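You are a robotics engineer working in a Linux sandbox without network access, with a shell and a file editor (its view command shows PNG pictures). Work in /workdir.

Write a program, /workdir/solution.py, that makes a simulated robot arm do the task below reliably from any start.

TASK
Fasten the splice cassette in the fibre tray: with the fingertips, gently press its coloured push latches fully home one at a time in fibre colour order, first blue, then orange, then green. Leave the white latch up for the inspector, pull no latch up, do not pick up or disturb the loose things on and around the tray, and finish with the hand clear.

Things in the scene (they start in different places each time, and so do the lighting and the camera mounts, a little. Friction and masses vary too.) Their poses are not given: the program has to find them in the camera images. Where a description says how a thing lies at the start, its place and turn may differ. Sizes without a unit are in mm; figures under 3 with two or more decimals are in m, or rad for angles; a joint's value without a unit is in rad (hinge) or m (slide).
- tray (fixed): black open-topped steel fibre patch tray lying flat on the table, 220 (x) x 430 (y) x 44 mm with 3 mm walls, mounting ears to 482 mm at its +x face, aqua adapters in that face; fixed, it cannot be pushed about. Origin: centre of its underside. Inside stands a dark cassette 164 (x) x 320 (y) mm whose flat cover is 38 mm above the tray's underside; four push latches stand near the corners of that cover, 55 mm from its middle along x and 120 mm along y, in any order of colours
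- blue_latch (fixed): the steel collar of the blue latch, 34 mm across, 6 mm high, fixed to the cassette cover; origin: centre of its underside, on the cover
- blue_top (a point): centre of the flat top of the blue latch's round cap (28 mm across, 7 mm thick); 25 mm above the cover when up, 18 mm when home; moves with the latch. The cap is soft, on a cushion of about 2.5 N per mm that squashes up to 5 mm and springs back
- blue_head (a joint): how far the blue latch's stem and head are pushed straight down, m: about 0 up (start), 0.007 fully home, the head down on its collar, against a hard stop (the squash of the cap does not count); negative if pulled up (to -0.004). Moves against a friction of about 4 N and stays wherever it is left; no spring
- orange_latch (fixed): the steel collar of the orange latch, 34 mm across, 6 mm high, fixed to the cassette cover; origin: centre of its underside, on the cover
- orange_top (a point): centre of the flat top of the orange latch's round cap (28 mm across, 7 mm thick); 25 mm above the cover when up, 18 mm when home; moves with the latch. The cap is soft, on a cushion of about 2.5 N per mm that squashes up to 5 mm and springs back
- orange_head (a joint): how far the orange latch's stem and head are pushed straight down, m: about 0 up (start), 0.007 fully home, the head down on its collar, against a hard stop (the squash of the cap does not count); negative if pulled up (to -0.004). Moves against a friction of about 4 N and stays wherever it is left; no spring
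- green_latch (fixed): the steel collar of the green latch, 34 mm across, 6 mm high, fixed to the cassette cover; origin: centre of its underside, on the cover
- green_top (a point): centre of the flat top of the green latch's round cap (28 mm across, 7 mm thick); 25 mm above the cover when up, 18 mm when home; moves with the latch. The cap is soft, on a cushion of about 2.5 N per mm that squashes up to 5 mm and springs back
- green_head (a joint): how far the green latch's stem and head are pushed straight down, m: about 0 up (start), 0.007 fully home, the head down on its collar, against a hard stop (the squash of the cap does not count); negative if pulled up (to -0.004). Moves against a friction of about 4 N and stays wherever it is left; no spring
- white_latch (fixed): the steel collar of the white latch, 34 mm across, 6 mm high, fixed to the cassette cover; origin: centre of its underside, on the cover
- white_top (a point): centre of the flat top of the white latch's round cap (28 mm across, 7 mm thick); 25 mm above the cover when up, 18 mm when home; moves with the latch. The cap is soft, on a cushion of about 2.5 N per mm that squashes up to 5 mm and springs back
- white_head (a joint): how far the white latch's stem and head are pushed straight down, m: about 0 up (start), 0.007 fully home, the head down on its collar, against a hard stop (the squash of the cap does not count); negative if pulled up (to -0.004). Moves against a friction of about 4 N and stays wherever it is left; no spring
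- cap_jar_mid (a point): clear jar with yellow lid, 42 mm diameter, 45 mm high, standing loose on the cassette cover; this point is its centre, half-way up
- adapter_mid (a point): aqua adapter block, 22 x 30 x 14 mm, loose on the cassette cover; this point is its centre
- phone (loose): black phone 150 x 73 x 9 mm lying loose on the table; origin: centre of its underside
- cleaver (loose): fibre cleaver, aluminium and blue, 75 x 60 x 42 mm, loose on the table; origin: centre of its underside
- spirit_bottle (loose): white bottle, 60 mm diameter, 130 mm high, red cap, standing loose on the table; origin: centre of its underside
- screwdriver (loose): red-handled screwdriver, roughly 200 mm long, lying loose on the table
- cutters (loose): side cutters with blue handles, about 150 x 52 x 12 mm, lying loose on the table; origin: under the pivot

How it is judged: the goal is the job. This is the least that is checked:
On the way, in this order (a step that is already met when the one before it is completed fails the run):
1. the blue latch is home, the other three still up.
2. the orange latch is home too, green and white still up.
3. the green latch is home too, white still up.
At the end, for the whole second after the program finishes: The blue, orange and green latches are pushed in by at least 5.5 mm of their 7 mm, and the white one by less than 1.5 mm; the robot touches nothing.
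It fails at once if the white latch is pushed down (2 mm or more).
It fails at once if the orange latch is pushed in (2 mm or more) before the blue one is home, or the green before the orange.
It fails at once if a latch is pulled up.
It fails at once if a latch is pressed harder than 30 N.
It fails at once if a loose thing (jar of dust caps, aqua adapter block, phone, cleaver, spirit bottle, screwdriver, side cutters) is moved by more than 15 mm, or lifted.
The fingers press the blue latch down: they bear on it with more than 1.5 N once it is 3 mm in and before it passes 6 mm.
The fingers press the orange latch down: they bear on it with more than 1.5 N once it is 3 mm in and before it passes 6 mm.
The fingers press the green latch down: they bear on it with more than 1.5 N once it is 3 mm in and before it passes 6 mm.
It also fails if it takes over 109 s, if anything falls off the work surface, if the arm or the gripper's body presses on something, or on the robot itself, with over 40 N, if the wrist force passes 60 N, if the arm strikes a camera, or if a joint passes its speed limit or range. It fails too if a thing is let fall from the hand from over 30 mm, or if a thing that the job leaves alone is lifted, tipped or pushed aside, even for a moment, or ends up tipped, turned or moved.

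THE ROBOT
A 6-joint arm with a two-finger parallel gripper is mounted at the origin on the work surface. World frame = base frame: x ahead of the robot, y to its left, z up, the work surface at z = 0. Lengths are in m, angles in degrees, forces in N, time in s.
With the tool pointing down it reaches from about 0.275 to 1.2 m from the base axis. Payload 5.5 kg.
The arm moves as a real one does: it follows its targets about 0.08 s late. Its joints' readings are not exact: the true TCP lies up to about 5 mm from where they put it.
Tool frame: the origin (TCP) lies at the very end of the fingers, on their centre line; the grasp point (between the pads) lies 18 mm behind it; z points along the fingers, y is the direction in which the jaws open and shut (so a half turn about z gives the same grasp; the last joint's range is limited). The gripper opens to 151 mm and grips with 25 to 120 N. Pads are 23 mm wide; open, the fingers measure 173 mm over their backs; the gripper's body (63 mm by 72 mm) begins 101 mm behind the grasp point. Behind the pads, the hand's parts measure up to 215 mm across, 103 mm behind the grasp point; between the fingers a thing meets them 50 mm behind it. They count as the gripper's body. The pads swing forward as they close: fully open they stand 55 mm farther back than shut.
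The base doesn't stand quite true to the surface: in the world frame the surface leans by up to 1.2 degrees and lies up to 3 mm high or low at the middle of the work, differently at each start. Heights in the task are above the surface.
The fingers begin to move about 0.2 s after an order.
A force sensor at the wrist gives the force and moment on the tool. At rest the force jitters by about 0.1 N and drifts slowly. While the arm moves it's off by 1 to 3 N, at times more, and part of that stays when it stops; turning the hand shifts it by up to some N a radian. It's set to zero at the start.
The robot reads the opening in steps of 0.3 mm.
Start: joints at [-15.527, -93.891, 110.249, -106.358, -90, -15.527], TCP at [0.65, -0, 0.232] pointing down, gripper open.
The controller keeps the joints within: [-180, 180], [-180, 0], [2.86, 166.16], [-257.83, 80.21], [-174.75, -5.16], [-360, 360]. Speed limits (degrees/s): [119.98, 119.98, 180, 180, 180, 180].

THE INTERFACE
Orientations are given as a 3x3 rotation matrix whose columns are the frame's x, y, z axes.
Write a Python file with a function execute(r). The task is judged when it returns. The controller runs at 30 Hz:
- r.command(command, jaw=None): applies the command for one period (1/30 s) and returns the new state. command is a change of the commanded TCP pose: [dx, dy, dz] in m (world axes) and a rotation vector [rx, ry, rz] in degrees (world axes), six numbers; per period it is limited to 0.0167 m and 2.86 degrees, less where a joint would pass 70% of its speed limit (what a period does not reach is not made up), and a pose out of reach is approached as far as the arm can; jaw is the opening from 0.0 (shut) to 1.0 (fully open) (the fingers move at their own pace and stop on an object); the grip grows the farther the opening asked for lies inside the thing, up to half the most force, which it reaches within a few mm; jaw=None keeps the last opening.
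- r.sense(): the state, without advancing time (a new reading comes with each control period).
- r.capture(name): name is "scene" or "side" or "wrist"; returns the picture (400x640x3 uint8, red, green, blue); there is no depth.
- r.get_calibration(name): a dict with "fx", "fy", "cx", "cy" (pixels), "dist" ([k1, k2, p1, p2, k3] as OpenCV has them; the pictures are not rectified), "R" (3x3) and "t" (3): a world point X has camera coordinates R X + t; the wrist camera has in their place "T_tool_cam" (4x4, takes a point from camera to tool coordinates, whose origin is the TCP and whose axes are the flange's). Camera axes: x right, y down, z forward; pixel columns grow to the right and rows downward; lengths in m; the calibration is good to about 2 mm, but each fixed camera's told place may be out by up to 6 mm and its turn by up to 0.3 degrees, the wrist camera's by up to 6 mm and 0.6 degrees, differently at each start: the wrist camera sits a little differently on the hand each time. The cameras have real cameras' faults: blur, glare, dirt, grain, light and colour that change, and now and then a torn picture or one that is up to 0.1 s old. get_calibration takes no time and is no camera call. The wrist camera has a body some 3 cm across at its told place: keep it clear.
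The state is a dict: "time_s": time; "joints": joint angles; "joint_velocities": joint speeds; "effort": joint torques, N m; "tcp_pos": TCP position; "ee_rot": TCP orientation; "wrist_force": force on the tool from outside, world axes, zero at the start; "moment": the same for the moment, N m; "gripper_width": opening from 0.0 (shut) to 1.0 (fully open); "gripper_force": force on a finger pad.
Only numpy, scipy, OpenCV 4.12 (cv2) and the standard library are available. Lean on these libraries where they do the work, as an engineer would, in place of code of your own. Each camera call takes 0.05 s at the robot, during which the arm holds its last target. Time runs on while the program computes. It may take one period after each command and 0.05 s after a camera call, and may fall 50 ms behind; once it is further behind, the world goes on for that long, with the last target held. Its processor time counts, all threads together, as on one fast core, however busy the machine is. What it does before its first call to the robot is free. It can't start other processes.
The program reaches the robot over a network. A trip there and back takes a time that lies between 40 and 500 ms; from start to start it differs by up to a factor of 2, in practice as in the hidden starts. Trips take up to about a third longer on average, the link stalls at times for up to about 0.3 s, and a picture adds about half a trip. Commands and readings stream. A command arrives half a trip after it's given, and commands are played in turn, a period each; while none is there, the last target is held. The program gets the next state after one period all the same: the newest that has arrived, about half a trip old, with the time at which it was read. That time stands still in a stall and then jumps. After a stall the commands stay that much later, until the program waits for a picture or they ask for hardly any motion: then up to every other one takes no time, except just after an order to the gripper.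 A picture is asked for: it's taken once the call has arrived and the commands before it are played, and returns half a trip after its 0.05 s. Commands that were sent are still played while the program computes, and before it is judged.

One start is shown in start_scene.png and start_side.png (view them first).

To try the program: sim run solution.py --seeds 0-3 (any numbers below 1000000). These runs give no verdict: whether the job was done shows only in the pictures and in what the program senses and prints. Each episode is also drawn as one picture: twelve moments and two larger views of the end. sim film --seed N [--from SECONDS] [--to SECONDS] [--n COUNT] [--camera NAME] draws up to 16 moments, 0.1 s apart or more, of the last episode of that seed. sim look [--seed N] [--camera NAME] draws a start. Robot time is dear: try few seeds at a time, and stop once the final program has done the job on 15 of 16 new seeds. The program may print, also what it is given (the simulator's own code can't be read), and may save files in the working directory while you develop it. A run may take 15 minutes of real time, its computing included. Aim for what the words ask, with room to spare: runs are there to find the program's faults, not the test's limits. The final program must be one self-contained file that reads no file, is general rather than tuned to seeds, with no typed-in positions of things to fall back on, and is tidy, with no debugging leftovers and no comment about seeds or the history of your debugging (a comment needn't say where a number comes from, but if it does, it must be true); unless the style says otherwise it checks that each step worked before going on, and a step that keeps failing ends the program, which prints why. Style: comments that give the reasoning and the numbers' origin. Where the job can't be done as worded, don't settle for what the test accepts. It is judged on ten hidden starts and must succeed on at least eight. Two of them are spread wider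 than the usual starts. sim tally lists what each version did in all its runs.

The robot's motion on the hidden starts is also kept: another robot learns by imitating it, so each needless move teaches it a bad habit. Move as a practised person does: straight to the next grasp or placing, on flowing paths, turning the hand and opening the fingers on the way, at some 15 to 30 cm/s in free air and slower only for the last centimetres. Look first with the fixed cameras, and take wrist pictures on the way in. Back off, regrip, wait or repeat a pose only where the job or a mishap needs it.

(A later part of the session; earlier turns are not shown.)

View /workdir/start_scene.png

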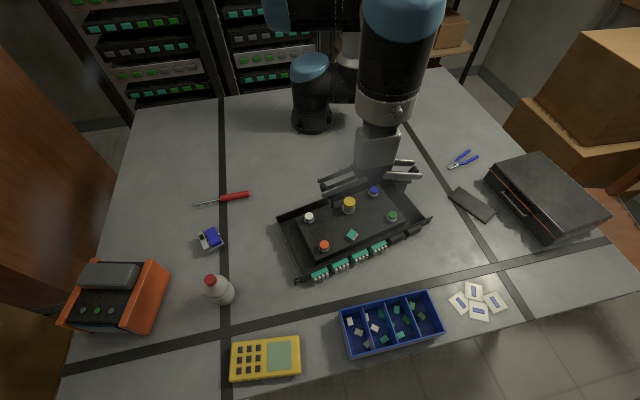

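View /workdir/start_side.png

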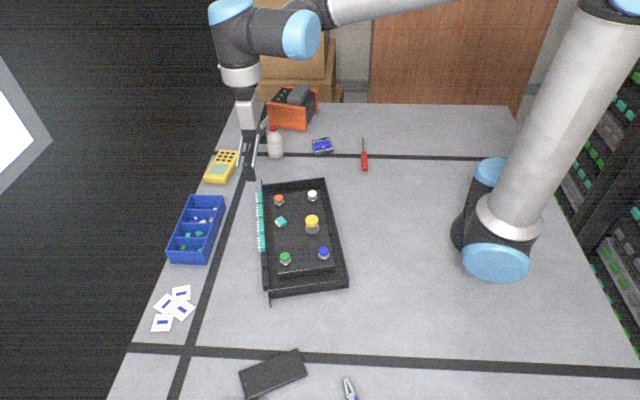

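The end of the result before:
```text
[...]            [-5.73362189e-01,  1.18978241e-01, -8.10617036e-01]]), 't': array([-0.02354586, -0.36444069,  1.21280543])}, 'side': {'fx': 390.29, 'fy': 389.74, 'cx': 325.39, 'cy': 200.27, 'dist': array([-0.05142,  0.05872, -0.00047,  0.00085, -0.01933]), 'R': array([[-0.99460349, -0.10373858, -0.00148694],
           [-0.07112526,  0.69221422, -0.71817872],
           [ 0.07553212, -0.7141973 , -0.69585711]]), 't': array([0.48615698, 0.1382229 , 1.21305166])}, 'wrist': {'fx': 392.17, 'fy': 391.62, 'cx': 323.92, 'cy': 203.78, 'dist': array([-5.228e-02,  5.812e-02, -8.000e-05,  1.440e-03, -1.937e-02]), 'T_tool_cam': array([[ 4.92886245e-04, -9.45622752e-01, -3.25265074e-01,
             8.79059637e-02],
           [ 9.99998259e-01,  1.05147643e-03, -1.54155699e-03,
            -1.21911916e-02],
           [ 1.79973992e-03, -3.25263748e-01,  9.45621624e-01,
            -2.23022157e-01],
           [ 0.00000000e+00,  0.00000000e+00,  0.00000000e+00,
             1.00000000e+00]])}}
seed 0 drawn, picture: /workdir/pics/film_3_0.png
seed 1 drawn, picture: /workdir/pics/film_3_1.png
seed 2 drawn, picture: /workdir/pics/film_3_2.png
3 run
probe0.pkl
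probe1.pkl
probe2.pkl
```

```bash
cd /workdir; python -c "
import cv2,numpy as np,pickle
rows=[]
for k in range(3):
    d=pickle.load(open(f'data/probe{k}.pkl','rb'))
    c=d['cal']['wrist'];T=np.linalg.inv(c['T_tool_cam'])
    K=np.array([[c['fx'],0,c['cx']],[0,c['fy'],c['cy']],[0,0,1]])
    p=cv2.projectPoints(np.array([[0,0,0.],[.0115,.011,0],[.0115,-.011,0]]),cv2.Rodrigues(T[:3,:3])[0],T[:3,3],K,c['dist'])[0][:,0]
    print(p)
    w=d['img'][3][1].copy()
    big=cv2.resize(w[180:380,200:520],None,fx=2,fy=2,interpolation=cv2.INTER_CUBIC)
    for q in p: cv2.circle(big,(int((q[0]-200+.5)*2),int((q[1]-180+.5)*2)),2,(255,0,0),-1)
    rows.append(np.hstack([w,big,cv2.resize(d['img'][5][1][90:290,200:520],None,fx=2,fy=2,interpolation=cv2.INTER_CUBIC)]))
cv2.imwrite('/tmp/m.png',np.vstack(rows)[...,::-1])
"
```

View /tmp/m.png

```text
[[344.4720516  221.10924123]
 [363.10669013 203.33880772]
 [326.5067198  203.30064614]]
[[344.46606554 221.10096705]
 [363.10015891 203.33083175]
 [326.50107369 203.29267027]]
[[344.46799916 221.10251405]
 [363.10234173 203.33219452]
 [326.50282673 203.29403273]]
```

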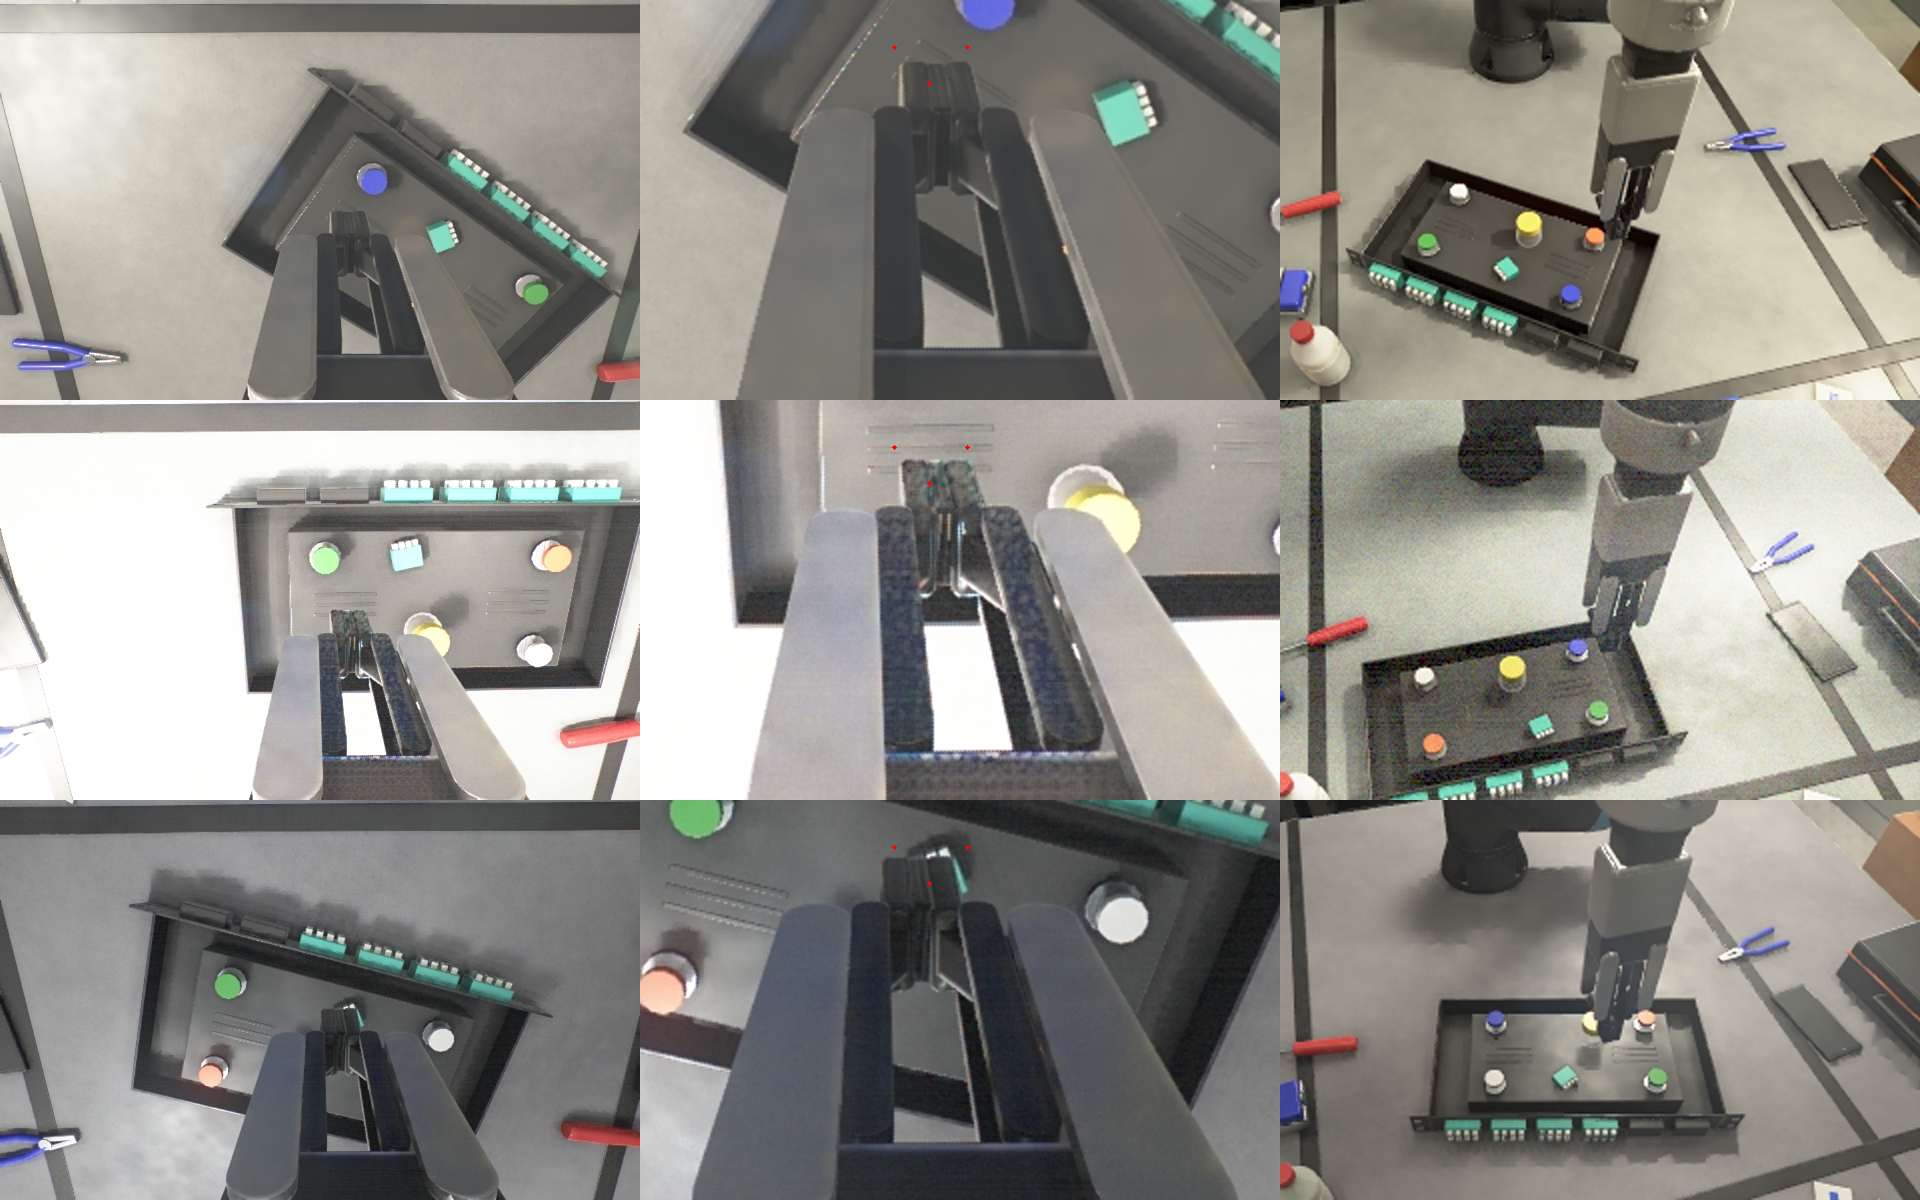

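```bash
cd /workdir; mkdir -p looks; time (for s in $(seq 100 139); do for c in scene side; do p=$(sim look --seed $s --camera $c | awk '{print $2}'); mv $p looks/${s}_$c.png; done; done); python -c "
import cv2,numpy as np
for c,(y,x) in (('scene',(150,200)),('side',(130,160))):
    t=[cv2.imread(f'looks/{s}_{c}.png')[y:y+190,x:x+250] for s in range(100,140)]
    cv2.imwrite(f'/tmp/{c}.png',np.vstack([np.hstack(t[i*8:i*8+8]) for i in range(5)]))
"
```

View /tmp/scene.png

View /tmp/side.png

```text

real	1m37.419s
user	0m2.387s
sys	0m0.495s
```

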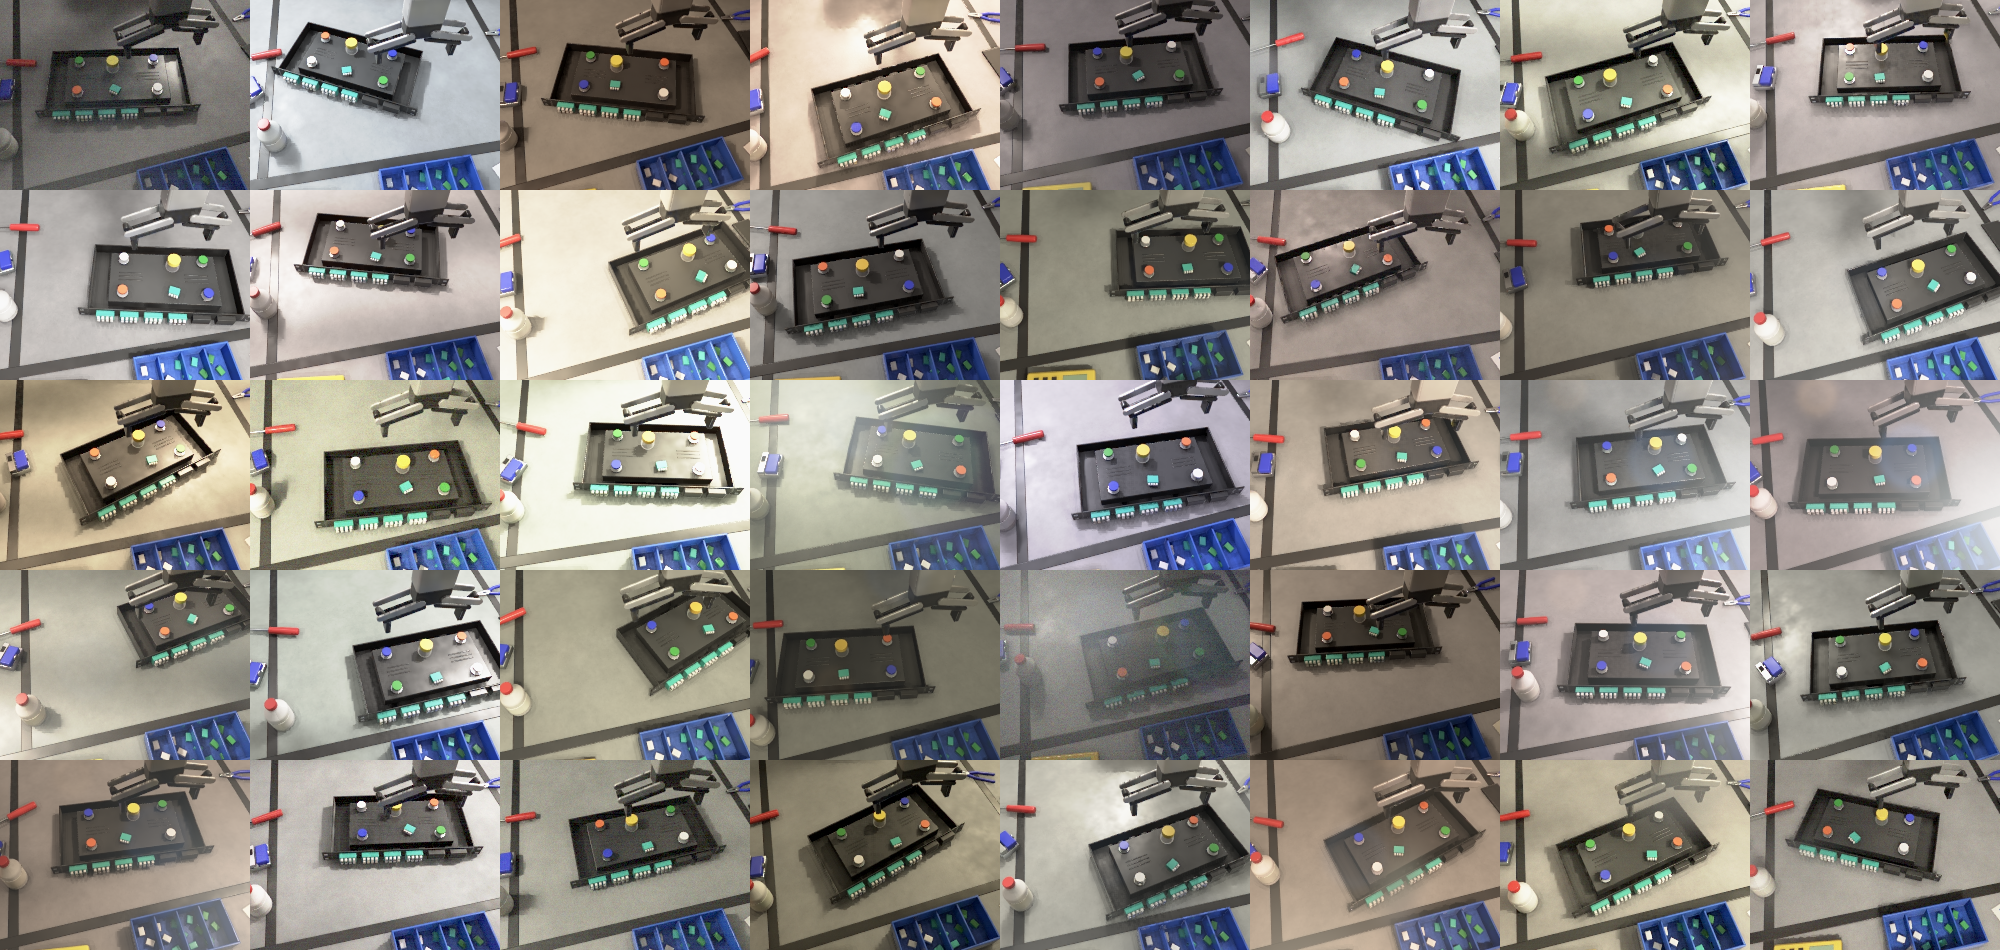

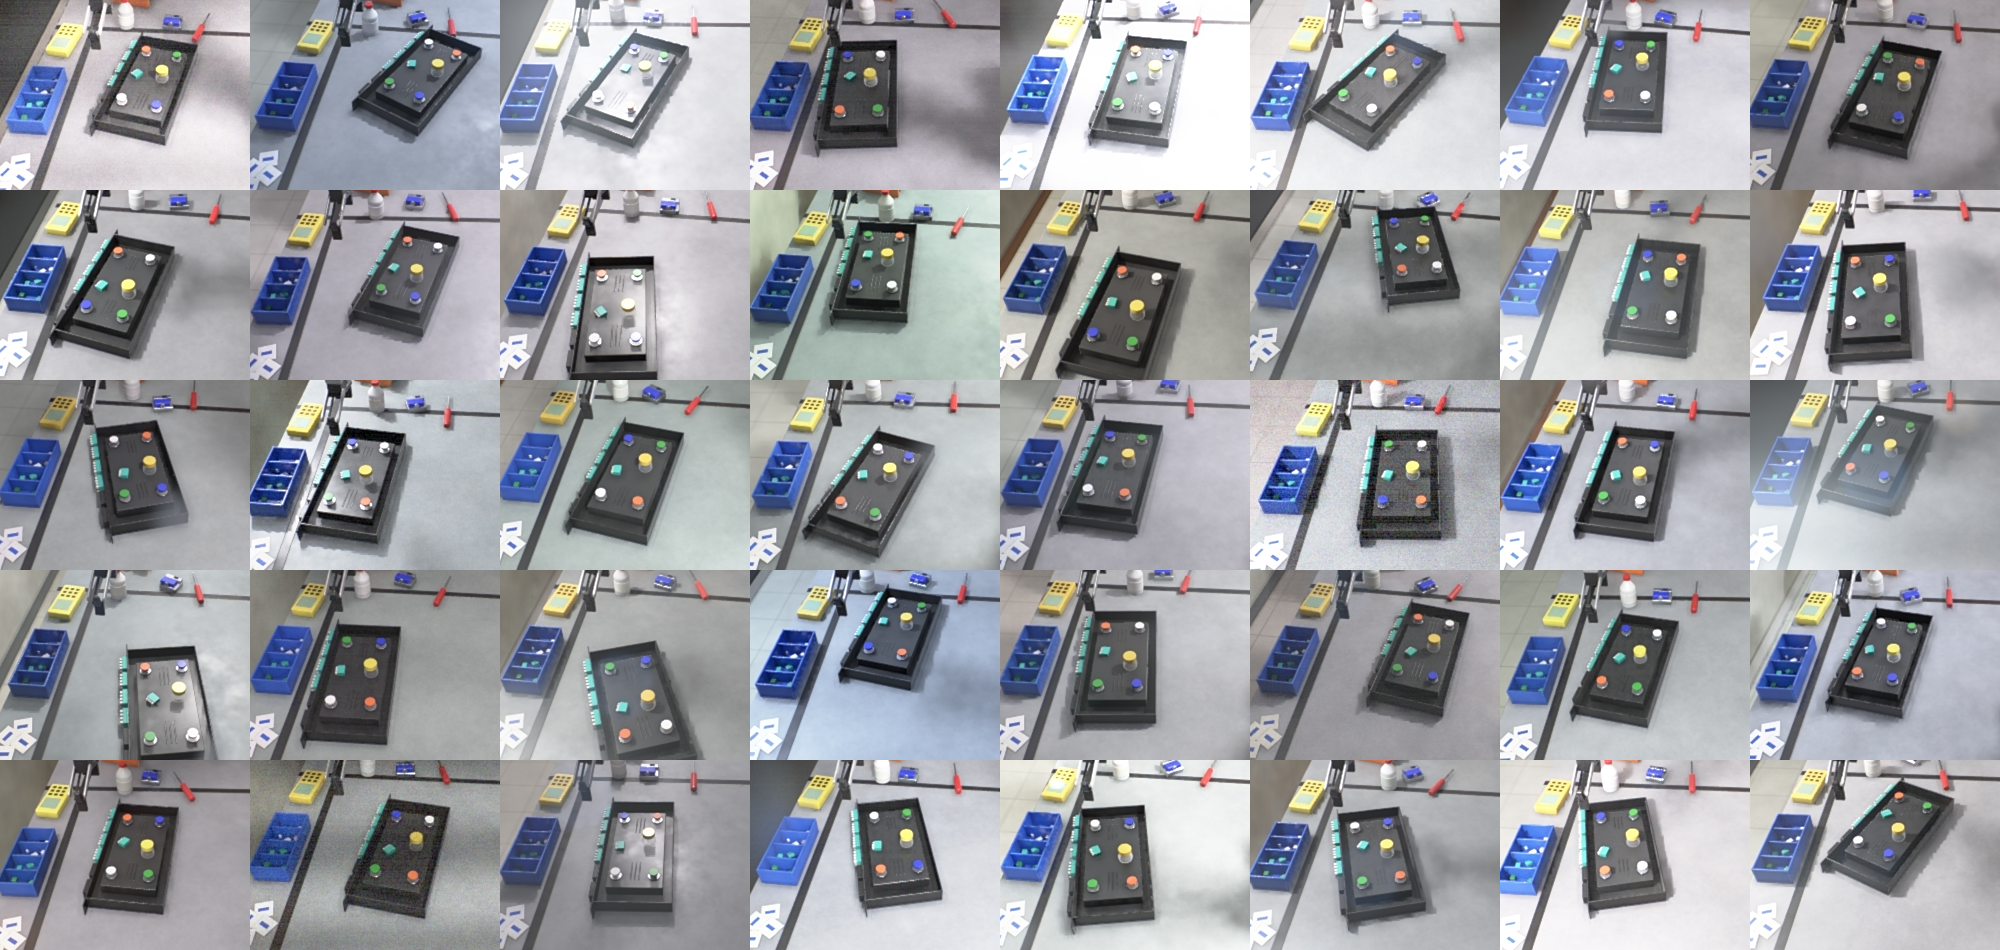

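```bash
cd /workdir; cat > dev/vision.py <<'E'
import itertools

import cv2
import numpy as np
from scipy.optimize import least_squares

ORDER = ("blue", "orange", "green")
COLOURS = ORDER + ("white",)
SHORT, LONG = 0.110, 0.240
CAP_TOP = 0.038 + 0.025
CAP_MID = CAP_TOP - 0.0035
CAP_RADIUS = 0.014
CELL = 0.002
ORIGIN = np.array([0.2, -0.5])
CELLS = (400, 500)
HUES = {"blue": (237, 25), "orange": (17, 17), "green": (120, 25)}


def disc(radius):
    n = 2 * round(radius / CELL) + 1
    return cv2.getStructuringElement(cv2.MORPH_ELLIPSE, (n, n))


class View:
    def __init__(self, image, cal, R, t, sigma):
        self.centre = -R.T @ t
        self.sigma = sigma
        K = np.array([[cal["fx"], 0, cal["cx"]], [0, cal["fy"], cal["cy"]], [0, 0, 1]])
        H = np.column_stack([R[:, 0] * CELL, R[:, 1] * CELL, R @ [*ORIGIN, CAP_MID] + t])
        maps = cv2.initUndistortRectifyMap(K, np.asarray(cal["dist"]), None, np.linalg.inv(H), CELLS, cv2.CV_32FC1)
        plan = cv2.remap(image, *maps, cv2.INTER_LINEAR)
        self.plan = plan
        sample = plan[::4, ::4].reshape(-1, 3).astype(np.float32)
        sample = sample[sample.min(axis=1) > 0]
        tint = np.median(sample / sample.mean(axis=1, keepdims=True), axis=0)
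        rgb = cv2.GaussianBlur(plan.astype(np.float32) / (255 * tint), (0, 0), 1.0)
        hue, sat, val = cv2.split(cv2.cvtColor(rgb, cv2.COLOR_RGB2HSV))
        chroma = sat * val
        raw = {}
        for c, (mid, width) in HUES.items():
            off = (hue - mid + 180) % 360 - 180
            raw[c] = chroma * np.exp(-np.square(np.square(off / (1.4 * width))))
        raw["white"] = val - chroma
        self.raw = raw
        k = disc(0.012).astype(np.float32); k /= k.sum()
        box = np.ones((21, 21), np.uint8)
        self.spot = {}
        self.score = {}
        for c, m in raw.items():
            s = cv2.morphologyEx(m, cv2.MORPH_TOPHAT, box)
            self.spot[c] = s
            self.score[c] = cv2.filter2D(s, -1, k)
E
cat > dev/t1.py <<'E'
import sys; sys.path.insert(0,'dev')
from vision import *
import pickle,time
cal=pickle.load(open('data/probe1.pkl','rb'))['cal']
rows=[]
for s,n in [(102,'side'),(102,'scene'),(110,'side'),(110,'scene'),(118,'scene'),(128,'scene'),(134,'side'),(121,'side')]:
    im=cv2.imread(f'looks/{s}_{n}.png')[...,::-1].copy(); c=cal[n]
    t=time.process_time(); v=View(im,c,c['R'],c['t'],1); print(time.process_time()-t,{k:round(float(x.max()),2) for k,x in v.score.items()})
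    rows.append(np.vstack([v.plan[100:400,50:300,::-1],np.clip(np.dstack([v.score[k] for k in('blue','green','orange')])[100:400,50:300]*900,0,255).astype('u1'),np.clip(np.dstack([v.score['white']]*3)[100:400,50:300]*500,0,255).astype('u1')]))
cv2.imwrite('/tmp/m.png',np.hstack(rows))
E
python dev/t1.py
```

View /tmp/m.png

```text
0.055593409999999954 {'blue': 0.28, 'orange': 0.23, 'green': 0.19, 'white': 0.42}
0.04911414700000005 {'blue': 0.47, 'orange': 0.43, 'green': 0.24, 'white': 0.55}
0.044184078999999876 {'blue': 0.3, 'orange': 0.33, 'green': 0.09, 'white': 0.46}
0.04571513599999988 {'blue': 0.52, 'orange': 0.36, 'green': 0.34, 'white': 0.65}
0.04545573599999986 {'blue': 0.45, 'orange': 0.44, 'green': 0.33, 'white': 0.77}
0.04310849699999997 {'blue': 0.21, 'orange': 0.21, 'green': 0.11, 'white': 0.26}
0.045638685999999984 {'blue': 0.21, 'orange': 0.23, 'green': 0.1, 'white': 0.42}
0.04506144700000014 {'blue': 0.49, 'orange': 0.48, 'green': 0.31, 'white': 0.65}
```

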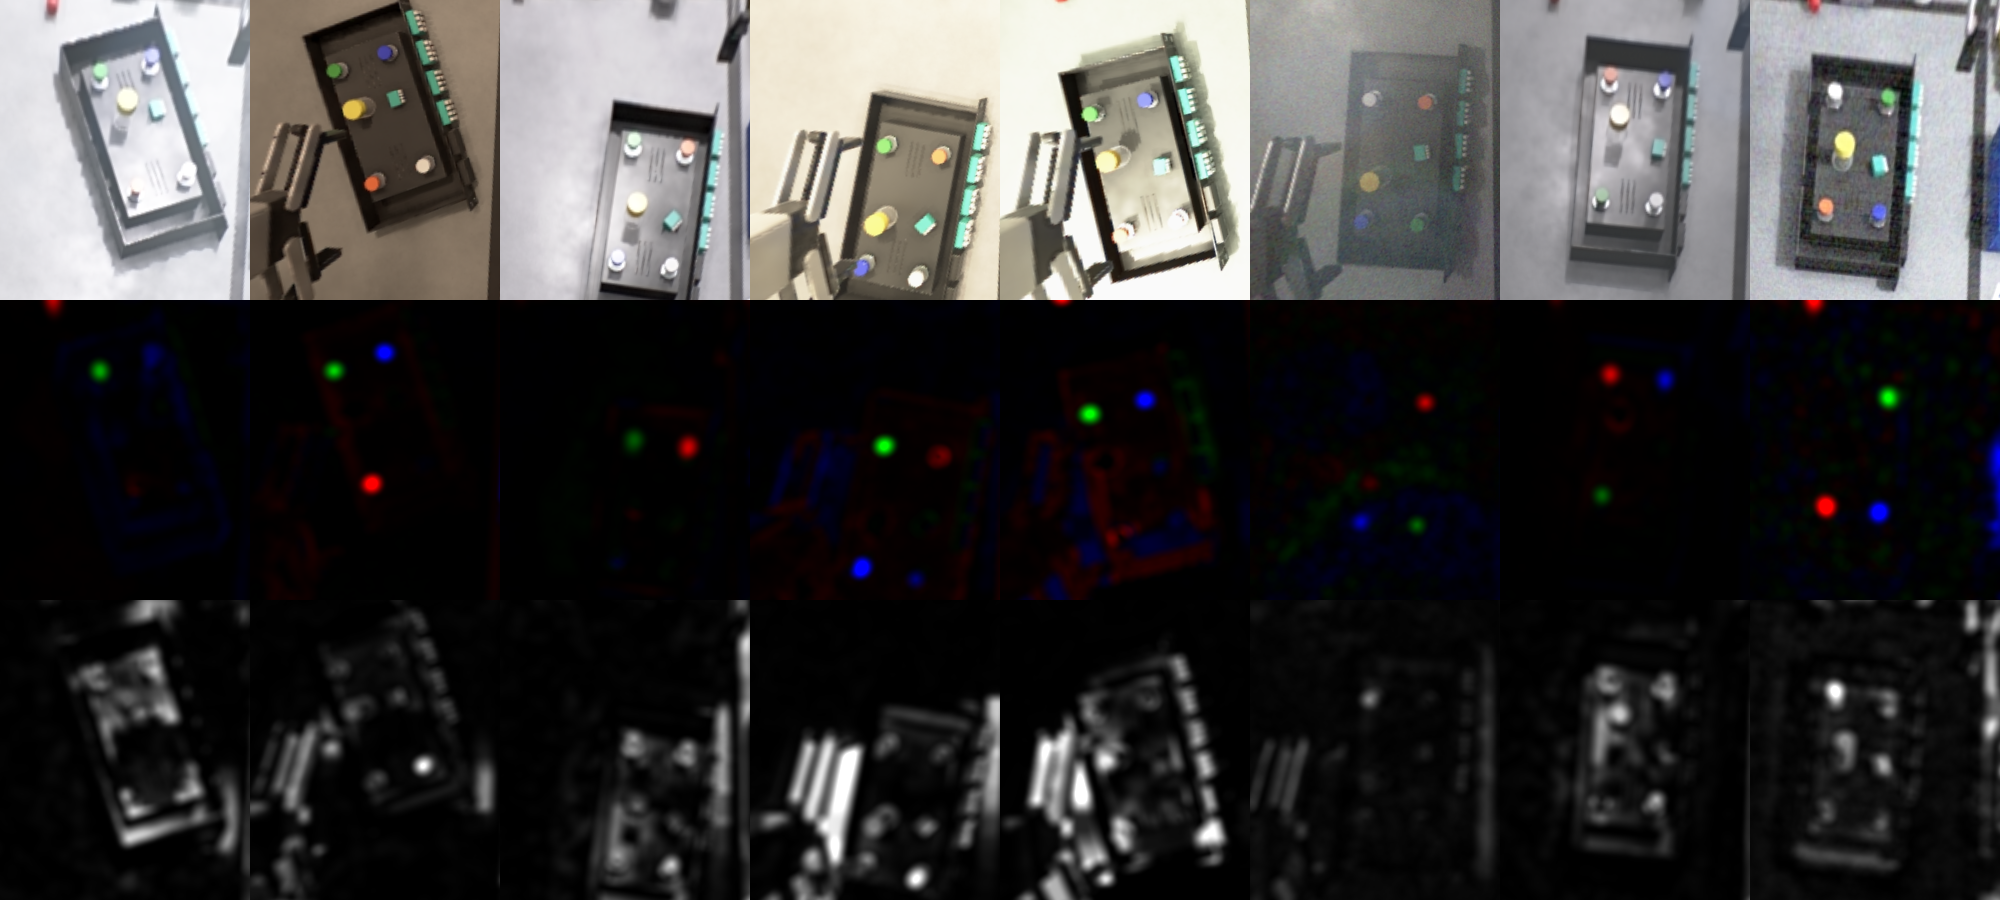

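```bash
cd /workdir; cat > solution.py <<'E'
"""Press the blue, orange and green latches of the splice cassette home, in that order."""
import itertools
from collections import namedtuple

import cv2
import numpy as np
from scipy.optimize import least_squares
from scipy.spatial.distance import pdist

ORDER = ("blue", "orange", "green")
SIDES = np.array([0.110, 0.240, np.hypot(0.110, 0.240)])
CAP_TOP = 0.038 + 0.025
CAP_RADIUS = 0.014
CAP_THICKNESS = 0.007
CAP_MID = CAP_TOP - CAP_THICKNESS / 2
STROKE = 0.007
CUSHION = 2500.0
DT = 1 / 30
UP = np.array([0.0, 0.0, 1.0])

CELL = 0.002
GRID_ORIGIN = np.array([0.2, -0.5])
GRID_SIZE = (400, 500)
HUES = {"blue": (237, 35), "orange": (18, 24), "green": (118, 35)}
FAINTEST = 0.03
CLEAR = 0.25
SAME_CAP = 0.020
CAMERA_SIGMA = {"scene": 0.0045, "side": 0.0045, "wrist": 0.003}

Spot = namedtuple("Spot", "camera eye colour xy strength sigma")


class Failure(Exception):
    """A step did not work and the job cannot go on."""


def plan_view(image, cal, R, t):
    K = np.array([[cal["fx"], 0, cal["cx"]], [0, cal["fy"], cal["cy"]], [0, 0, 1]])
    grid_to_camera = np.column_stack([R[:, :2] * CELL, R @ [*GRID_ORIGIN, CAP_MID] + t])
    maps = cv2.initUndistortRectifyMap(K, np.asarray(cal["dist"]), None,
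                                       np.linalg.inv(grid_to_camera), GRID_SIZE, cv2.CV_32FC1)
    return cv2.remap(image, *maps, cv2.INTER_LINEAR)


def colour_maps(plan):
    pixels = plan[::4, ::4].reshape(-1, 3).astype(np.float32)
    pixels = pixels[pixels.min(axis=1) > 0]
    tint = np.median(pixels / pixels.mean(axis=1, keepdims=True), axis=0)
    balanced = cv2.transform(plan, np.diag(tint.max() / tint))
    smooth = cv2.GaussianBlur(balanced.astype(np.float32) / 255, (0, 0), 1.0)
    hue, saturation, value = cv2.split(cv2.cvtColor(smooth, cv2.COLOR_RGB2HSV))
    maps = {}
    for colour, (middle, half_width) in HUES.items():
        off = np.abs(hue - middle)
        off = np.minimum(off, 360 - off) / half_width
        maps[colour] = saturation * value * np.clip(2.5 - 2 * off, 0, 1)
    return maps


def find_spots(camera, image, cal, R, t):
    eye = -R.T @ t
    reach = round(0.030 / CELL)
    ring = np.zeros((2 * reach + 1,) * 2, np.uint8)
    cv2.circle(ring, (reach, reach), reach, 1)
    spots = []
    for colour, amount in colour_maps(plan_view(image, cal, R, t)).items():
        inside = cv2.GaussianBlur(amount, (0, 0), 0.005 / CELL)
        around = cv2.dilate(inside, ring)
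        contrast = inside - around
        peaks = (contrast > FAINTEST) & (inside == cv2.dilate(inside, np.ones_like(ring)))
        for row, col in sorted(np.argwhere(peaks), key=lambda p: -contrast[tuple(p)])[:5]:
            patch = cv2.getRectSubPix(amount, ring.shape, (float(col), float(row)))
            half = (inside[row, col] + np.median(patch[ring > 0])) / 2
            blob = cv2.moments((patch > half).astype(np.uint8), True)
            centre = np.array([blob["m10"], blob["m01"]]) / blob["m00"] + [col - reach, row - reach]
            xy = GRID_ORIGIN + centre * CELL
            slant = np.linalg.norm(xy - eye[:2]) / (eye[2] - CAP_MID)
            outline = np.pi * CAP_RADIUS ** 2 + 2 * CAP_RADIUS * CAP_THICKNESS * slant
            misfit = abs(blob["m00"] * CELL ** 2 / outline - 1)
            spots.append(Spot(camera, eye, colour, xy, min(contrast[row, col], CLEAR),
                              np.hypot(0.0012, CAP_RADIUS * misfit / 2)))
    return spots


def spots_near(spots, colour, xy):
    return [s for s in spots if s.colour == colour and np.linalg.norm(s.xy - xy) < SAME_CAP]


def identify(spots):
    candidates = [[(s.xy, sum(n.strength for n in spots_near(spots, colour, s.xy)))
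                   for s in spots if s.colour == colour] for colour in ORDER]
    triples = []
    for triple in itertools.product(*candidates):
        caps, support = map(np.array, zip(*triple))
        if np.abs(np.sort(pdist(caps)) - SIDES).max() < 0.012:
            triples.append((support, caps))
    if not triples:
        return None
    support, caps = max(triples, key=lambda triple: triple[0].sum())
    rival = max((s.sum() for s, c in triples if np.abs(c - caps).max() > 2 * SAME_CAP), default=0)
    return caps if min(support.min(), support.sum() - rival) > 0.1 else None


def fit_caps(spots, caps):
    seen = [(i, s) for i, colour in enumerate(ORDER) for s in spots_near(spots, colour, caps[i])]
    cameras = list(CAMERA_SIGMA)
    cap_of = np.array([i for i, _ in seen])
    camera_of = np.array([cameras.index(s.camera) for _, s in seen])
    eye, xy, sigma = (np.array([getattr(s, name) for _, s in seen]) for name in ("eye", "xy", "sigma"))
    slant = (xy - eye[:, :2]) / (eye[:, 2:] - CAP_MID)
    camera_sigma = np.array(list(CAMERA_SIGMA.values()))[:, None]

    def residuals(p):
        places, rise, shifts = p[:6].reshape(3, 2), p[6], p[7:].reshape(-1, 3)
        shift = shifts[camera_of]
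        predicted = places[cap_of] - shift[:, :2] + slant * (rise - shift[:, 2:])
        return np.concatenate([((predicted - xy) / sigma[:, None]).ravel(),
                               (np.sort(pdist(places)) - SIDES) / 0.0005,
                               (shifts / camera_sigma).ravel(), [rise / 0.004]])

    start = np.concatenate([caps.ravel(), np.zeros(1 + 3 * len(cameras))])
    fit = least_squares(residuals, start, loss="soft_l1", f_scale=2.0, x_scale=0.001)
    return fit.x[:6].reshape(3, 2)


class Arm:
    def __init__(self, robot):
        self.robot = robot
        self.state = robot.sense()
        self.target = np.array(self.state["tcp_pos"])

    def step(self, target):
        self.state = self.robot.command([*(target - self.target), 0, 0, 0], jaw=0.0)
        self.target = np.array(target)

    def look(self, camera):
        image = self.robot.capture(camera)
        self.state = self.robot.sense()
        cal = self.robot.get_calibration(camera)
        if camera == "wrist":
            mount, tool = np.asarray(cal["T_tool_cam"]), np.asarray(self.state["ee_rot"])
            R = (tool @ mount[:3, :3]).T
            t = -R @ (self.state["tcp_pos"] + tool @ mount[:3, 3])
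        else:
            R, t = np.asarray(cal["R"]), np.asarray(cal["t"])
        return find_spots(camera, image, cal, R, t)

    def sweep(self, goal, rise=0.0, drop=0.0, end_speed=0.0):
        u = np.linspace(0, 1, 200)[:, None]
        path = ((1 - u) ** 3 * self.target + 3 * (1 - u) ** 2 * u * (self.target + rise * UP)
                + 3 * (1 - u) * u ** 2 * (goal + drop * UP) + u ** 3 * goal)
        pieces = np.linalg.norm(np.diff(path, axis=0), axis=1)
        s = np.concatenate([[0], np.cumsum(pieces)])
        speed = np.minimum(0.25, np.sqrt(np.minimum(2 * 0.7 * s, end_speed ** 2 + 2 * 0.5 * (s[-1] - s))))
        t = np.concatenate([[0], np.cumsum(2 * pieces / (speed[1:] + speed[:-1]))])
        for now in np.linspace(0, t[-1], round(t[-1] / DT) + 1)[1:]:
            self.step(np.array([np.interp(now, t, axis) for axis in path.T]))


def press(arm):
    base, contact = [], None
    while True:
        z, f = arm.state["tcp_pos"][2], arm.state["wrist_force"][2]
        if z > CAP_TOP + 0.010 or not base:
            base.append(f)
        f -= np.median(base[-8:])
        if contact is None and f > 2.5:
            contact = z + f / CUSHION
        floor = z - 0.009 if contact is None else contact - 0.0105
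        arm.step(arm.target - UP * np.clip(arm.target[2] - floor, 0, 0.012 * DT))
        if (contact is not None and z < floor + 0.0002) or z < CAP_TOP - 0.02:
            break
    print("contact", contact, "force", f)


def execute(r):
    arm = Arm(r)
    spots = arm.look("scene") + arm.look("side")
    caps = identify(spots)
    if caps is None:
        spots += arm.look("wrist")
        caps = identify(spots)
    caps = fit_caps(spots, caps)
    print(caps)
    arm.sweep(np.array([*caps[0], CAP_TOP + 0.09]))
    for _ in range(3):
        arm.step(arm.target)
    spots += arm.look("wrist")
    caps = fit_caps(spots, caps)
    print(caps)
    for i in range(3):
        arm.sweep(np.array([*caps[i], CAP_TOP + 0.02]), rise=0.08 if i else 0, drop=0.04, end_speed=0.012)
        press(arm)
    arm.sweep(arm.target + 0.08 * UP)
E
cat > dev/wrap.py <<'E'
# builds dev/logged.py = solution + recorder
import sys
src=open('/workdir/solution.py').read()
src+='''
_execute=execute
def execute(r):
    import pickle,time,os,traceback
    L={'cal':{n:r.get_calibration(n) for n in ('scene','side','wrist')},'img':[],'log':[],'dbg':[]}
    class P:
        cmd=np.array(r.sense()['tcp_pos']); still=0; n=0
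        def command(s,c,jaw=None):
            st=r.command(c,jaw=jaw); s.cmd=s.cmd+np.array(c[:3]); L['log'].append((s.cmd.copy(),st)); return st
        def sense(s): return r.sense()
        def get_calibration(s,n): return r.get_calibration(n)
        def capture(s,n):
            im=r.capture(n); L['img'].append((n,im,r.sense())); return im
    p=P()
    if %s:
        global press
        _p=press
        def press(*a,**k):
            out=_p(*a,**k); L['dbg'].append((r.capture('wrist'),r.sense())); return out
    try: _execute(p)
    finally:
        key=abs(hash(tuple(np.round(L['cal']['scene']['t'],5))))%%100000
        pickle.dump(L,open(f'/workdir/data/run{key}.pkl','wb')); print('log',key)
''' % (len(sys.argv)>1)
open('/workdir/dev/logged.py','w').write(src)
E
cat > dev/t2.py <<'E'
import sys; sys.path.insert(0,'.')
from solution import *
import pickle,time
cal=pickle.load(open('data/probe1.pkl','rb'))['cal']
for s in range(100,140):
  o=f'{s} '
  for n in ('scene','side'):
    im=cv2.imread(f'looks/{s}_{n}.png')[...,::-1].copy(); c=cal[n]
    t=time.process_time(); sp=find_spots(n,im,c,c['R'],c['t']); caps=identify(sp); t=time.process_time()-t
    o+=f'| {n} {t:.3f} n={len(sp)} '
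    if caps is None: o+='NONE '+str([round(float(max([x.strength for x in sp if x.colour==k],default=0)),2) for k in ORDER])
    else: o+=str(np.round(caps*1000).astype(int).ravel())+' '+str([(round(float(x.strength),2),round(float(x.sigma)*1000,1)) for i,k in enumerate(ORDER) for x in spots_near(sp,k,caps[i])])
  print(o)
for k in range(3):
    d=pickle.load(open(f'data/probe{k}.pkl','rb')); sp=[]
    for n,im,st in d['img'][:2]:
        c=d['cal'][n]; sp+=find_spots(n,im,c,c['R'],c['t'])
    caps=identify(sp); t=time.process_time(); print(fit_caps(sp,caps).ravel(),time.process_time()-t)
E
python dev/t2.py
```

```text
100 | scene 0.025 n=11 [ 519   37  582 -218  479 -198] [(0.21, 1.7), (0.25, 1.9), (0.19, 1.9)]| side 0.019 n=9 NONE [0.25, 0.25, 0.25]
101 | scene 0.018 n=10 [ 495    7  376 -196  585  -47] [(0.25, 1.6), (0.25, 1.2), (0.25, 1.6)]| side 0.018 n=9 [ 465   20  359 -186  562  -28] [(0.25, 1.6), (0.25, 1.2), (0.25, 1.8)]
102 | scene 0.017 n=10 [ 568 -195  543   67  467 -159] [(0.25, 1.5), (0.25, 1.4), (0.25, 1.5)]| side 0.017 n=9 NONE [0.14, 0.07, 0.19]
103 | scene 0.017 n=10 [ 712 -155  688   86  578   74] [(0.25, 1.2), (0.25, 1.4), (0.25, 1.3)]| side 0.017 n=8 [ 716 -135  686  101  579   84] [(0.25, 1.3), (0.25, 1.3), (0.25, 1.5)]
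104 | scene 0.017 n=10 [ 457 -135  569 -148  594   99] [(0.25, 1.5), (0.25, 1.4), (0.22, 1.3)]| side 0.018 n=10 NONE [0.12, 0.22, 0.25]
105 | scene 0.017 n=9 [ 472 -108  566 -165  687   43] [(0.25, 1.4), (0.25, 1.2), (0.25, 1.4)]| side 0.019 n=10 [ 486 -130  583 -180  691   36] [(0.25, 1.4), (0.25, 2.1), (0.25, 1.5)]
106 | scene 0.018 n=8 [ 664 -198  637   46  552 -209] [(0.25, 1.3), (0.25, 1.2), (0.25, 1.4)]| side 0.017 n=7 [ 657 -201  644   34  550 -208] [(0.25, 1.2), (0.25, 1.2), (0.25, 1.2)]
107 | scene 0.018 n=12 [ 484  117  440 -120  552 -145] [(0.25, 1.4), (0.13, 1.8), (0.25, 1.4)]| side 0.018 n=8 [ 516  106  476 -128  585 -146] [(0.25, 1.4), (0.25, 1.2), (0.23, 1.4)]
108 | scene 0.019 n=11 [705 148 641 -93 596 177] [(0.25, 1.2), (0.25, 1.3), (0.25, 1.3)]| side 0.019 n=9 [ 691  121  645 -115  584  141] [(0.25, 1.2), (0.25, 1.3), (0.25, 1.8)]
109 | scene 0.019 n=10 [ 461   83  484 -182  560   47] [(0.25, 3.3), (0.25, 1.3), (0.25, 1.6)]| side 0.018 n=8 NONE [0.25, 0.25, 0.25]
110 | scene 0.018 n=10 NONE [0.25, 0.22, 0.25]| side 0.018 n=9 NONE [0.22, 0.22, 0.07]
111 | scene 0.019 n=12 [ 649   15  534 -224  645 -227] [(0.25, 1.4), (0.25, 1.4), (0.25, 1.4)]| side 0.019 n=9 [ 654   32  552 -203  660 -197] [(0.25, 1.7), (0.25, 1.2), (0.25, 1.7)]
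112 | scene 0.019 n=9 [637 242 596   1 526 262] [(0.25, 1.3), (0.25, 1.3), (0.25, 1.4)]| side 0.019 n=8 [650 212 615 -27 541 229] [(0.25, 1.5), (0.25, 1.3), (0.25, 1.5)]
113 | scene 0.019 n=10 [ 590 -253  547  -22  486 -273] [(0.25, 1.8), (0.25, 1.7), (0.22, 1.7)]| side 0.019 n=9 [ 584 -280  525  -46  475 -308] [(0.25, 1.4), (0.25, 1.4), (0.25, 1.5)]
114 | scene 0.018 n=9 [522 -96 414 -88 536 149] [(0.25, 1.5), (0.25, 1.4), (0.25, 1.6)]| side 0.019 n=8 [ 547 -108  438 -105  558  127] [(0.25, 1.3), (0.25, 1.2), (0.25, 1.4)]
115 | scene 0.018 n=10 [591 -53 698 -36 556 187] [(0.25, 1.3), (0.25, 1.2), (0.25, 1.4)]| side 0.019 n=10 [570 -86 676 -65 532 153] [(0.25, 1.2), (0.25, 1.2), (0.25, 1.7)]
116 | scene 0.019 n=12 NONE [0.25, 0.25, 0.12]| side 0.018 n=9 [ 481   70  555 -151  584  104] [(0.25, 1.5), (0.25, 1.2), (0.25, 1.8)]
117 | scene 0.018 n=10 [ 681 -142  598  114  708  104] [(0.25, 1.2), (0.25, 1.3), (0.25, 1.3)]| side 0.019 n=11 [ 694 -103  604  135  709  130] [(0.25, 1.3), (0.25, 1.2), (0.12, 2.0)]
118 | scene 0.019 n=13 NONE [0.25, 0.21, 0.25]| side 0.019 n=10 [ 613 -130  543  126  503 -112] [(0.25, 1.2), (0.25, 1.3), (0.25, 1.4)]
119 | scene 0.018 n=10 [474 -23 667 172 561 212] [(0.24, 1.6), (0.25, 1.5), (0.23, 1.5)]| side 0.018 n=9 [505 -58 674 140 572 169] [(0.25, 1.3), (0.25, 1.4), (0.25, 1.9)]
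120 | scene 0.018 n=12 NONE [0.25, 0.25, 0.25]| side 0.018 n=10 [ 677 -142  585  100  569 -138] [(0.25, 1.5), (0.25, 1.6), (0.24, 1.7)]
121 | scene 0.019 n=9 [ 587  127  477  128  583 -116] [(0.25, 1.2), (0.25, 1.2), (0.25, 1.4)]| side 0.019 n=11 NONE [0.25, 0.25, 0.25]
122 | scene 0.018 n=9 [ 518 -115  629 -125  649  119] [(0.25, 1.4), (0.25, 1.2), (0.25, 1.4)]| side 0.018 n=12 [ 524 -110  630 -114  642  119] [(0.25, 1.5), (0.25, 1.4), (0.25, 1.7)]
123 | scene 0.017 n=9 [ 562   52  670   31  518 -186] [(0.25, 1.5), (0.24, 1.7), (0.21, 1.4)]| side 0.017 n=7 [ 569   31  676    9  517 -207] [(0.25, 1.4), (0.25, 1.6), (0.18, 1.4)]
124 | scene 0.018 n=10 [433  49 539  69 495 316] [(0.25, 2.3), (0.25, 1.2), (0.25, 1.4)]| side 0.017 n=8 [429  11 536  33 491 268] [(0.19, 1.2), (0.25, 1.3), (0.21, 2.0)]
125 | scene 0.017 n=8 [592 -38 587 208 703 -37] [(0.25, 1.2), (0.25, 1.3), (0.25, 1.4)]| side 0.017 n=10 [594 -68 585 170 703 -63] [(0.25, 1.3), (0.25, 1.3), (0.24, 1.4)]
126 | scene 0.018 n=12 NONE [0.25, 0.25, 0.25]| side 0.017 n=10 [537   6 554 267 639  44] [(0.25, 1.5), (0.25, 1.5), (0.25, 1.6)]
127 | scene 0.017 n=11 [ 653  -40  548  -24  514 -259] [(0.25, 1.4), (0.25, 2.0), (0.2, 1.4)]| side 0.017 n=9 [ 630  -44  523  -29  483 -266] [(0.25, 1.3), (0.25, 1.2), (0.25, 1.5)]
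128 | scene 0.018 n=12 [521 143 649 -96 633 150] [(0.16, 1.6), (0.22, 1.6), (0.11, 2.2)]| side 0.017 n=8 [ 550   99  689 -133  660  112] [(0.25, 1.4), (0.25, 1.3), (0.25, 1.7)]
129 | scene 0.017 n=11 NONE [0.17, 0.25, 0.24]| side 0.017 n=9 [ 422   56  489 -201  529   36] [(0.25, 1.6), (0.25, 1.3), (0.22, 1.7)]
130 | scene 0.016 n=8 [ 615 -150  670   92  563  115] [(0.25, 1.4), (0.25, 1.5), (0.25, 1.7)]| side 0.016 n=8 NONE [0.25, 0.25, 0.25]
131 | scene 0.017 n=10 [ 545   67  651   57  521 -170] [(0.25, 1.6), (0.25, 1.4), (0.25, 1.7)]| side 0.017 n=8 [ 537   76  644   63  505 -153] [(0.25, 1.6), (0.25, 1.3), (0.25, 1.7)]
132 | scene 0.016 n=8 [ 456 -164  568 -173  471   83] [(0.25, 1.4), (0.25, 1.3), (0.25, 1.4)]| side 0.016 n=10 NONE [0.25, 0.25, 0.25]
133 | scene 0.016 n=10 [ 547 -104  481  156  588  139] [(0.25, 1.4), (0.25, 1.2), (0.25, 1.5)]| side 0.016 n=11 [ 557 -155  476   99  586   86] [(0.25, 1.2), (0.25, 1.2), (0.25, 1.3)]
134 | scene 0.016 n=11 [ 613 -131  506 -136  499  103] [(0.25, 1.4), (0.25, 1.5), (0.25, 1.5)]| side 0.016 n=7 [ 630 -141  520 -152  503   90] [(0.21, 1.5), (0.23, 1.6), (0.11, 1.8)]
135 | scene 0.016 n=10 [ 455   61  557   97  531 -167] [(0.25, 1.9), (0.25, 1.5), (0.25, 1.6)]| side 0.016 n=6 [ 465   56  570   85  524 -169] [(0.25, 1.2), (0.25, 1.3), (0.25, 1.2)]
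136 | scene 0.016 n=11 [597 -78 555 161 662 184] [(0.25, 1.3), (0.25, 1.5), (0.23, 1.6)]| side 0.016 n=9 [ 608 -115  559  128  665  151] [(0.25, 1.3), (0.25, 1.2), (0.25, 1.4)]
137 | scene 0.016 n=10 [ 560 -118  487  118  593  152] [(0.25, 1.4), (0.25, 1.4), (0.25, 1.4)]| side 0.016 n=8 [ 580 -117  511  101  613  133] [(0.25, 1.4), (0.25, 1.7), (0.25, 1.8)]
138 | scene 0.016 n=11 [ 677 -151  618   84  570 -176] [(0.25, 1.3), (0.25, 1.3), (0.25, 1.4)]| side 0.016 n=10 [ 704 -129  642   98  601 -160] [(0.25, 1.3), (0.25, 1.3), (0.25, 1.2)]
139 | scene 0.017 n=12 [ 524   57  516 -208  417 -159] [(0.25, 1.3), (0.25, 1.3), (0.25, 1.4)]| side 0.016 n=8 NONE [0.25, 0.25, 0.25]
[ 0.63670161 -0.03168297  0.54620867  0.03110221  0.49977466 -0.22858525] 0.006335952000000145
[ 0.54417121  0.01259519  0.65495398 -0.22699321  0.65428185  0.01289696] 0.006116041999999933
[ 0.46006651 -0.09117319  0.52267015  0.14062439  0.6288302   0.11192097] 0.004448601999999635
```

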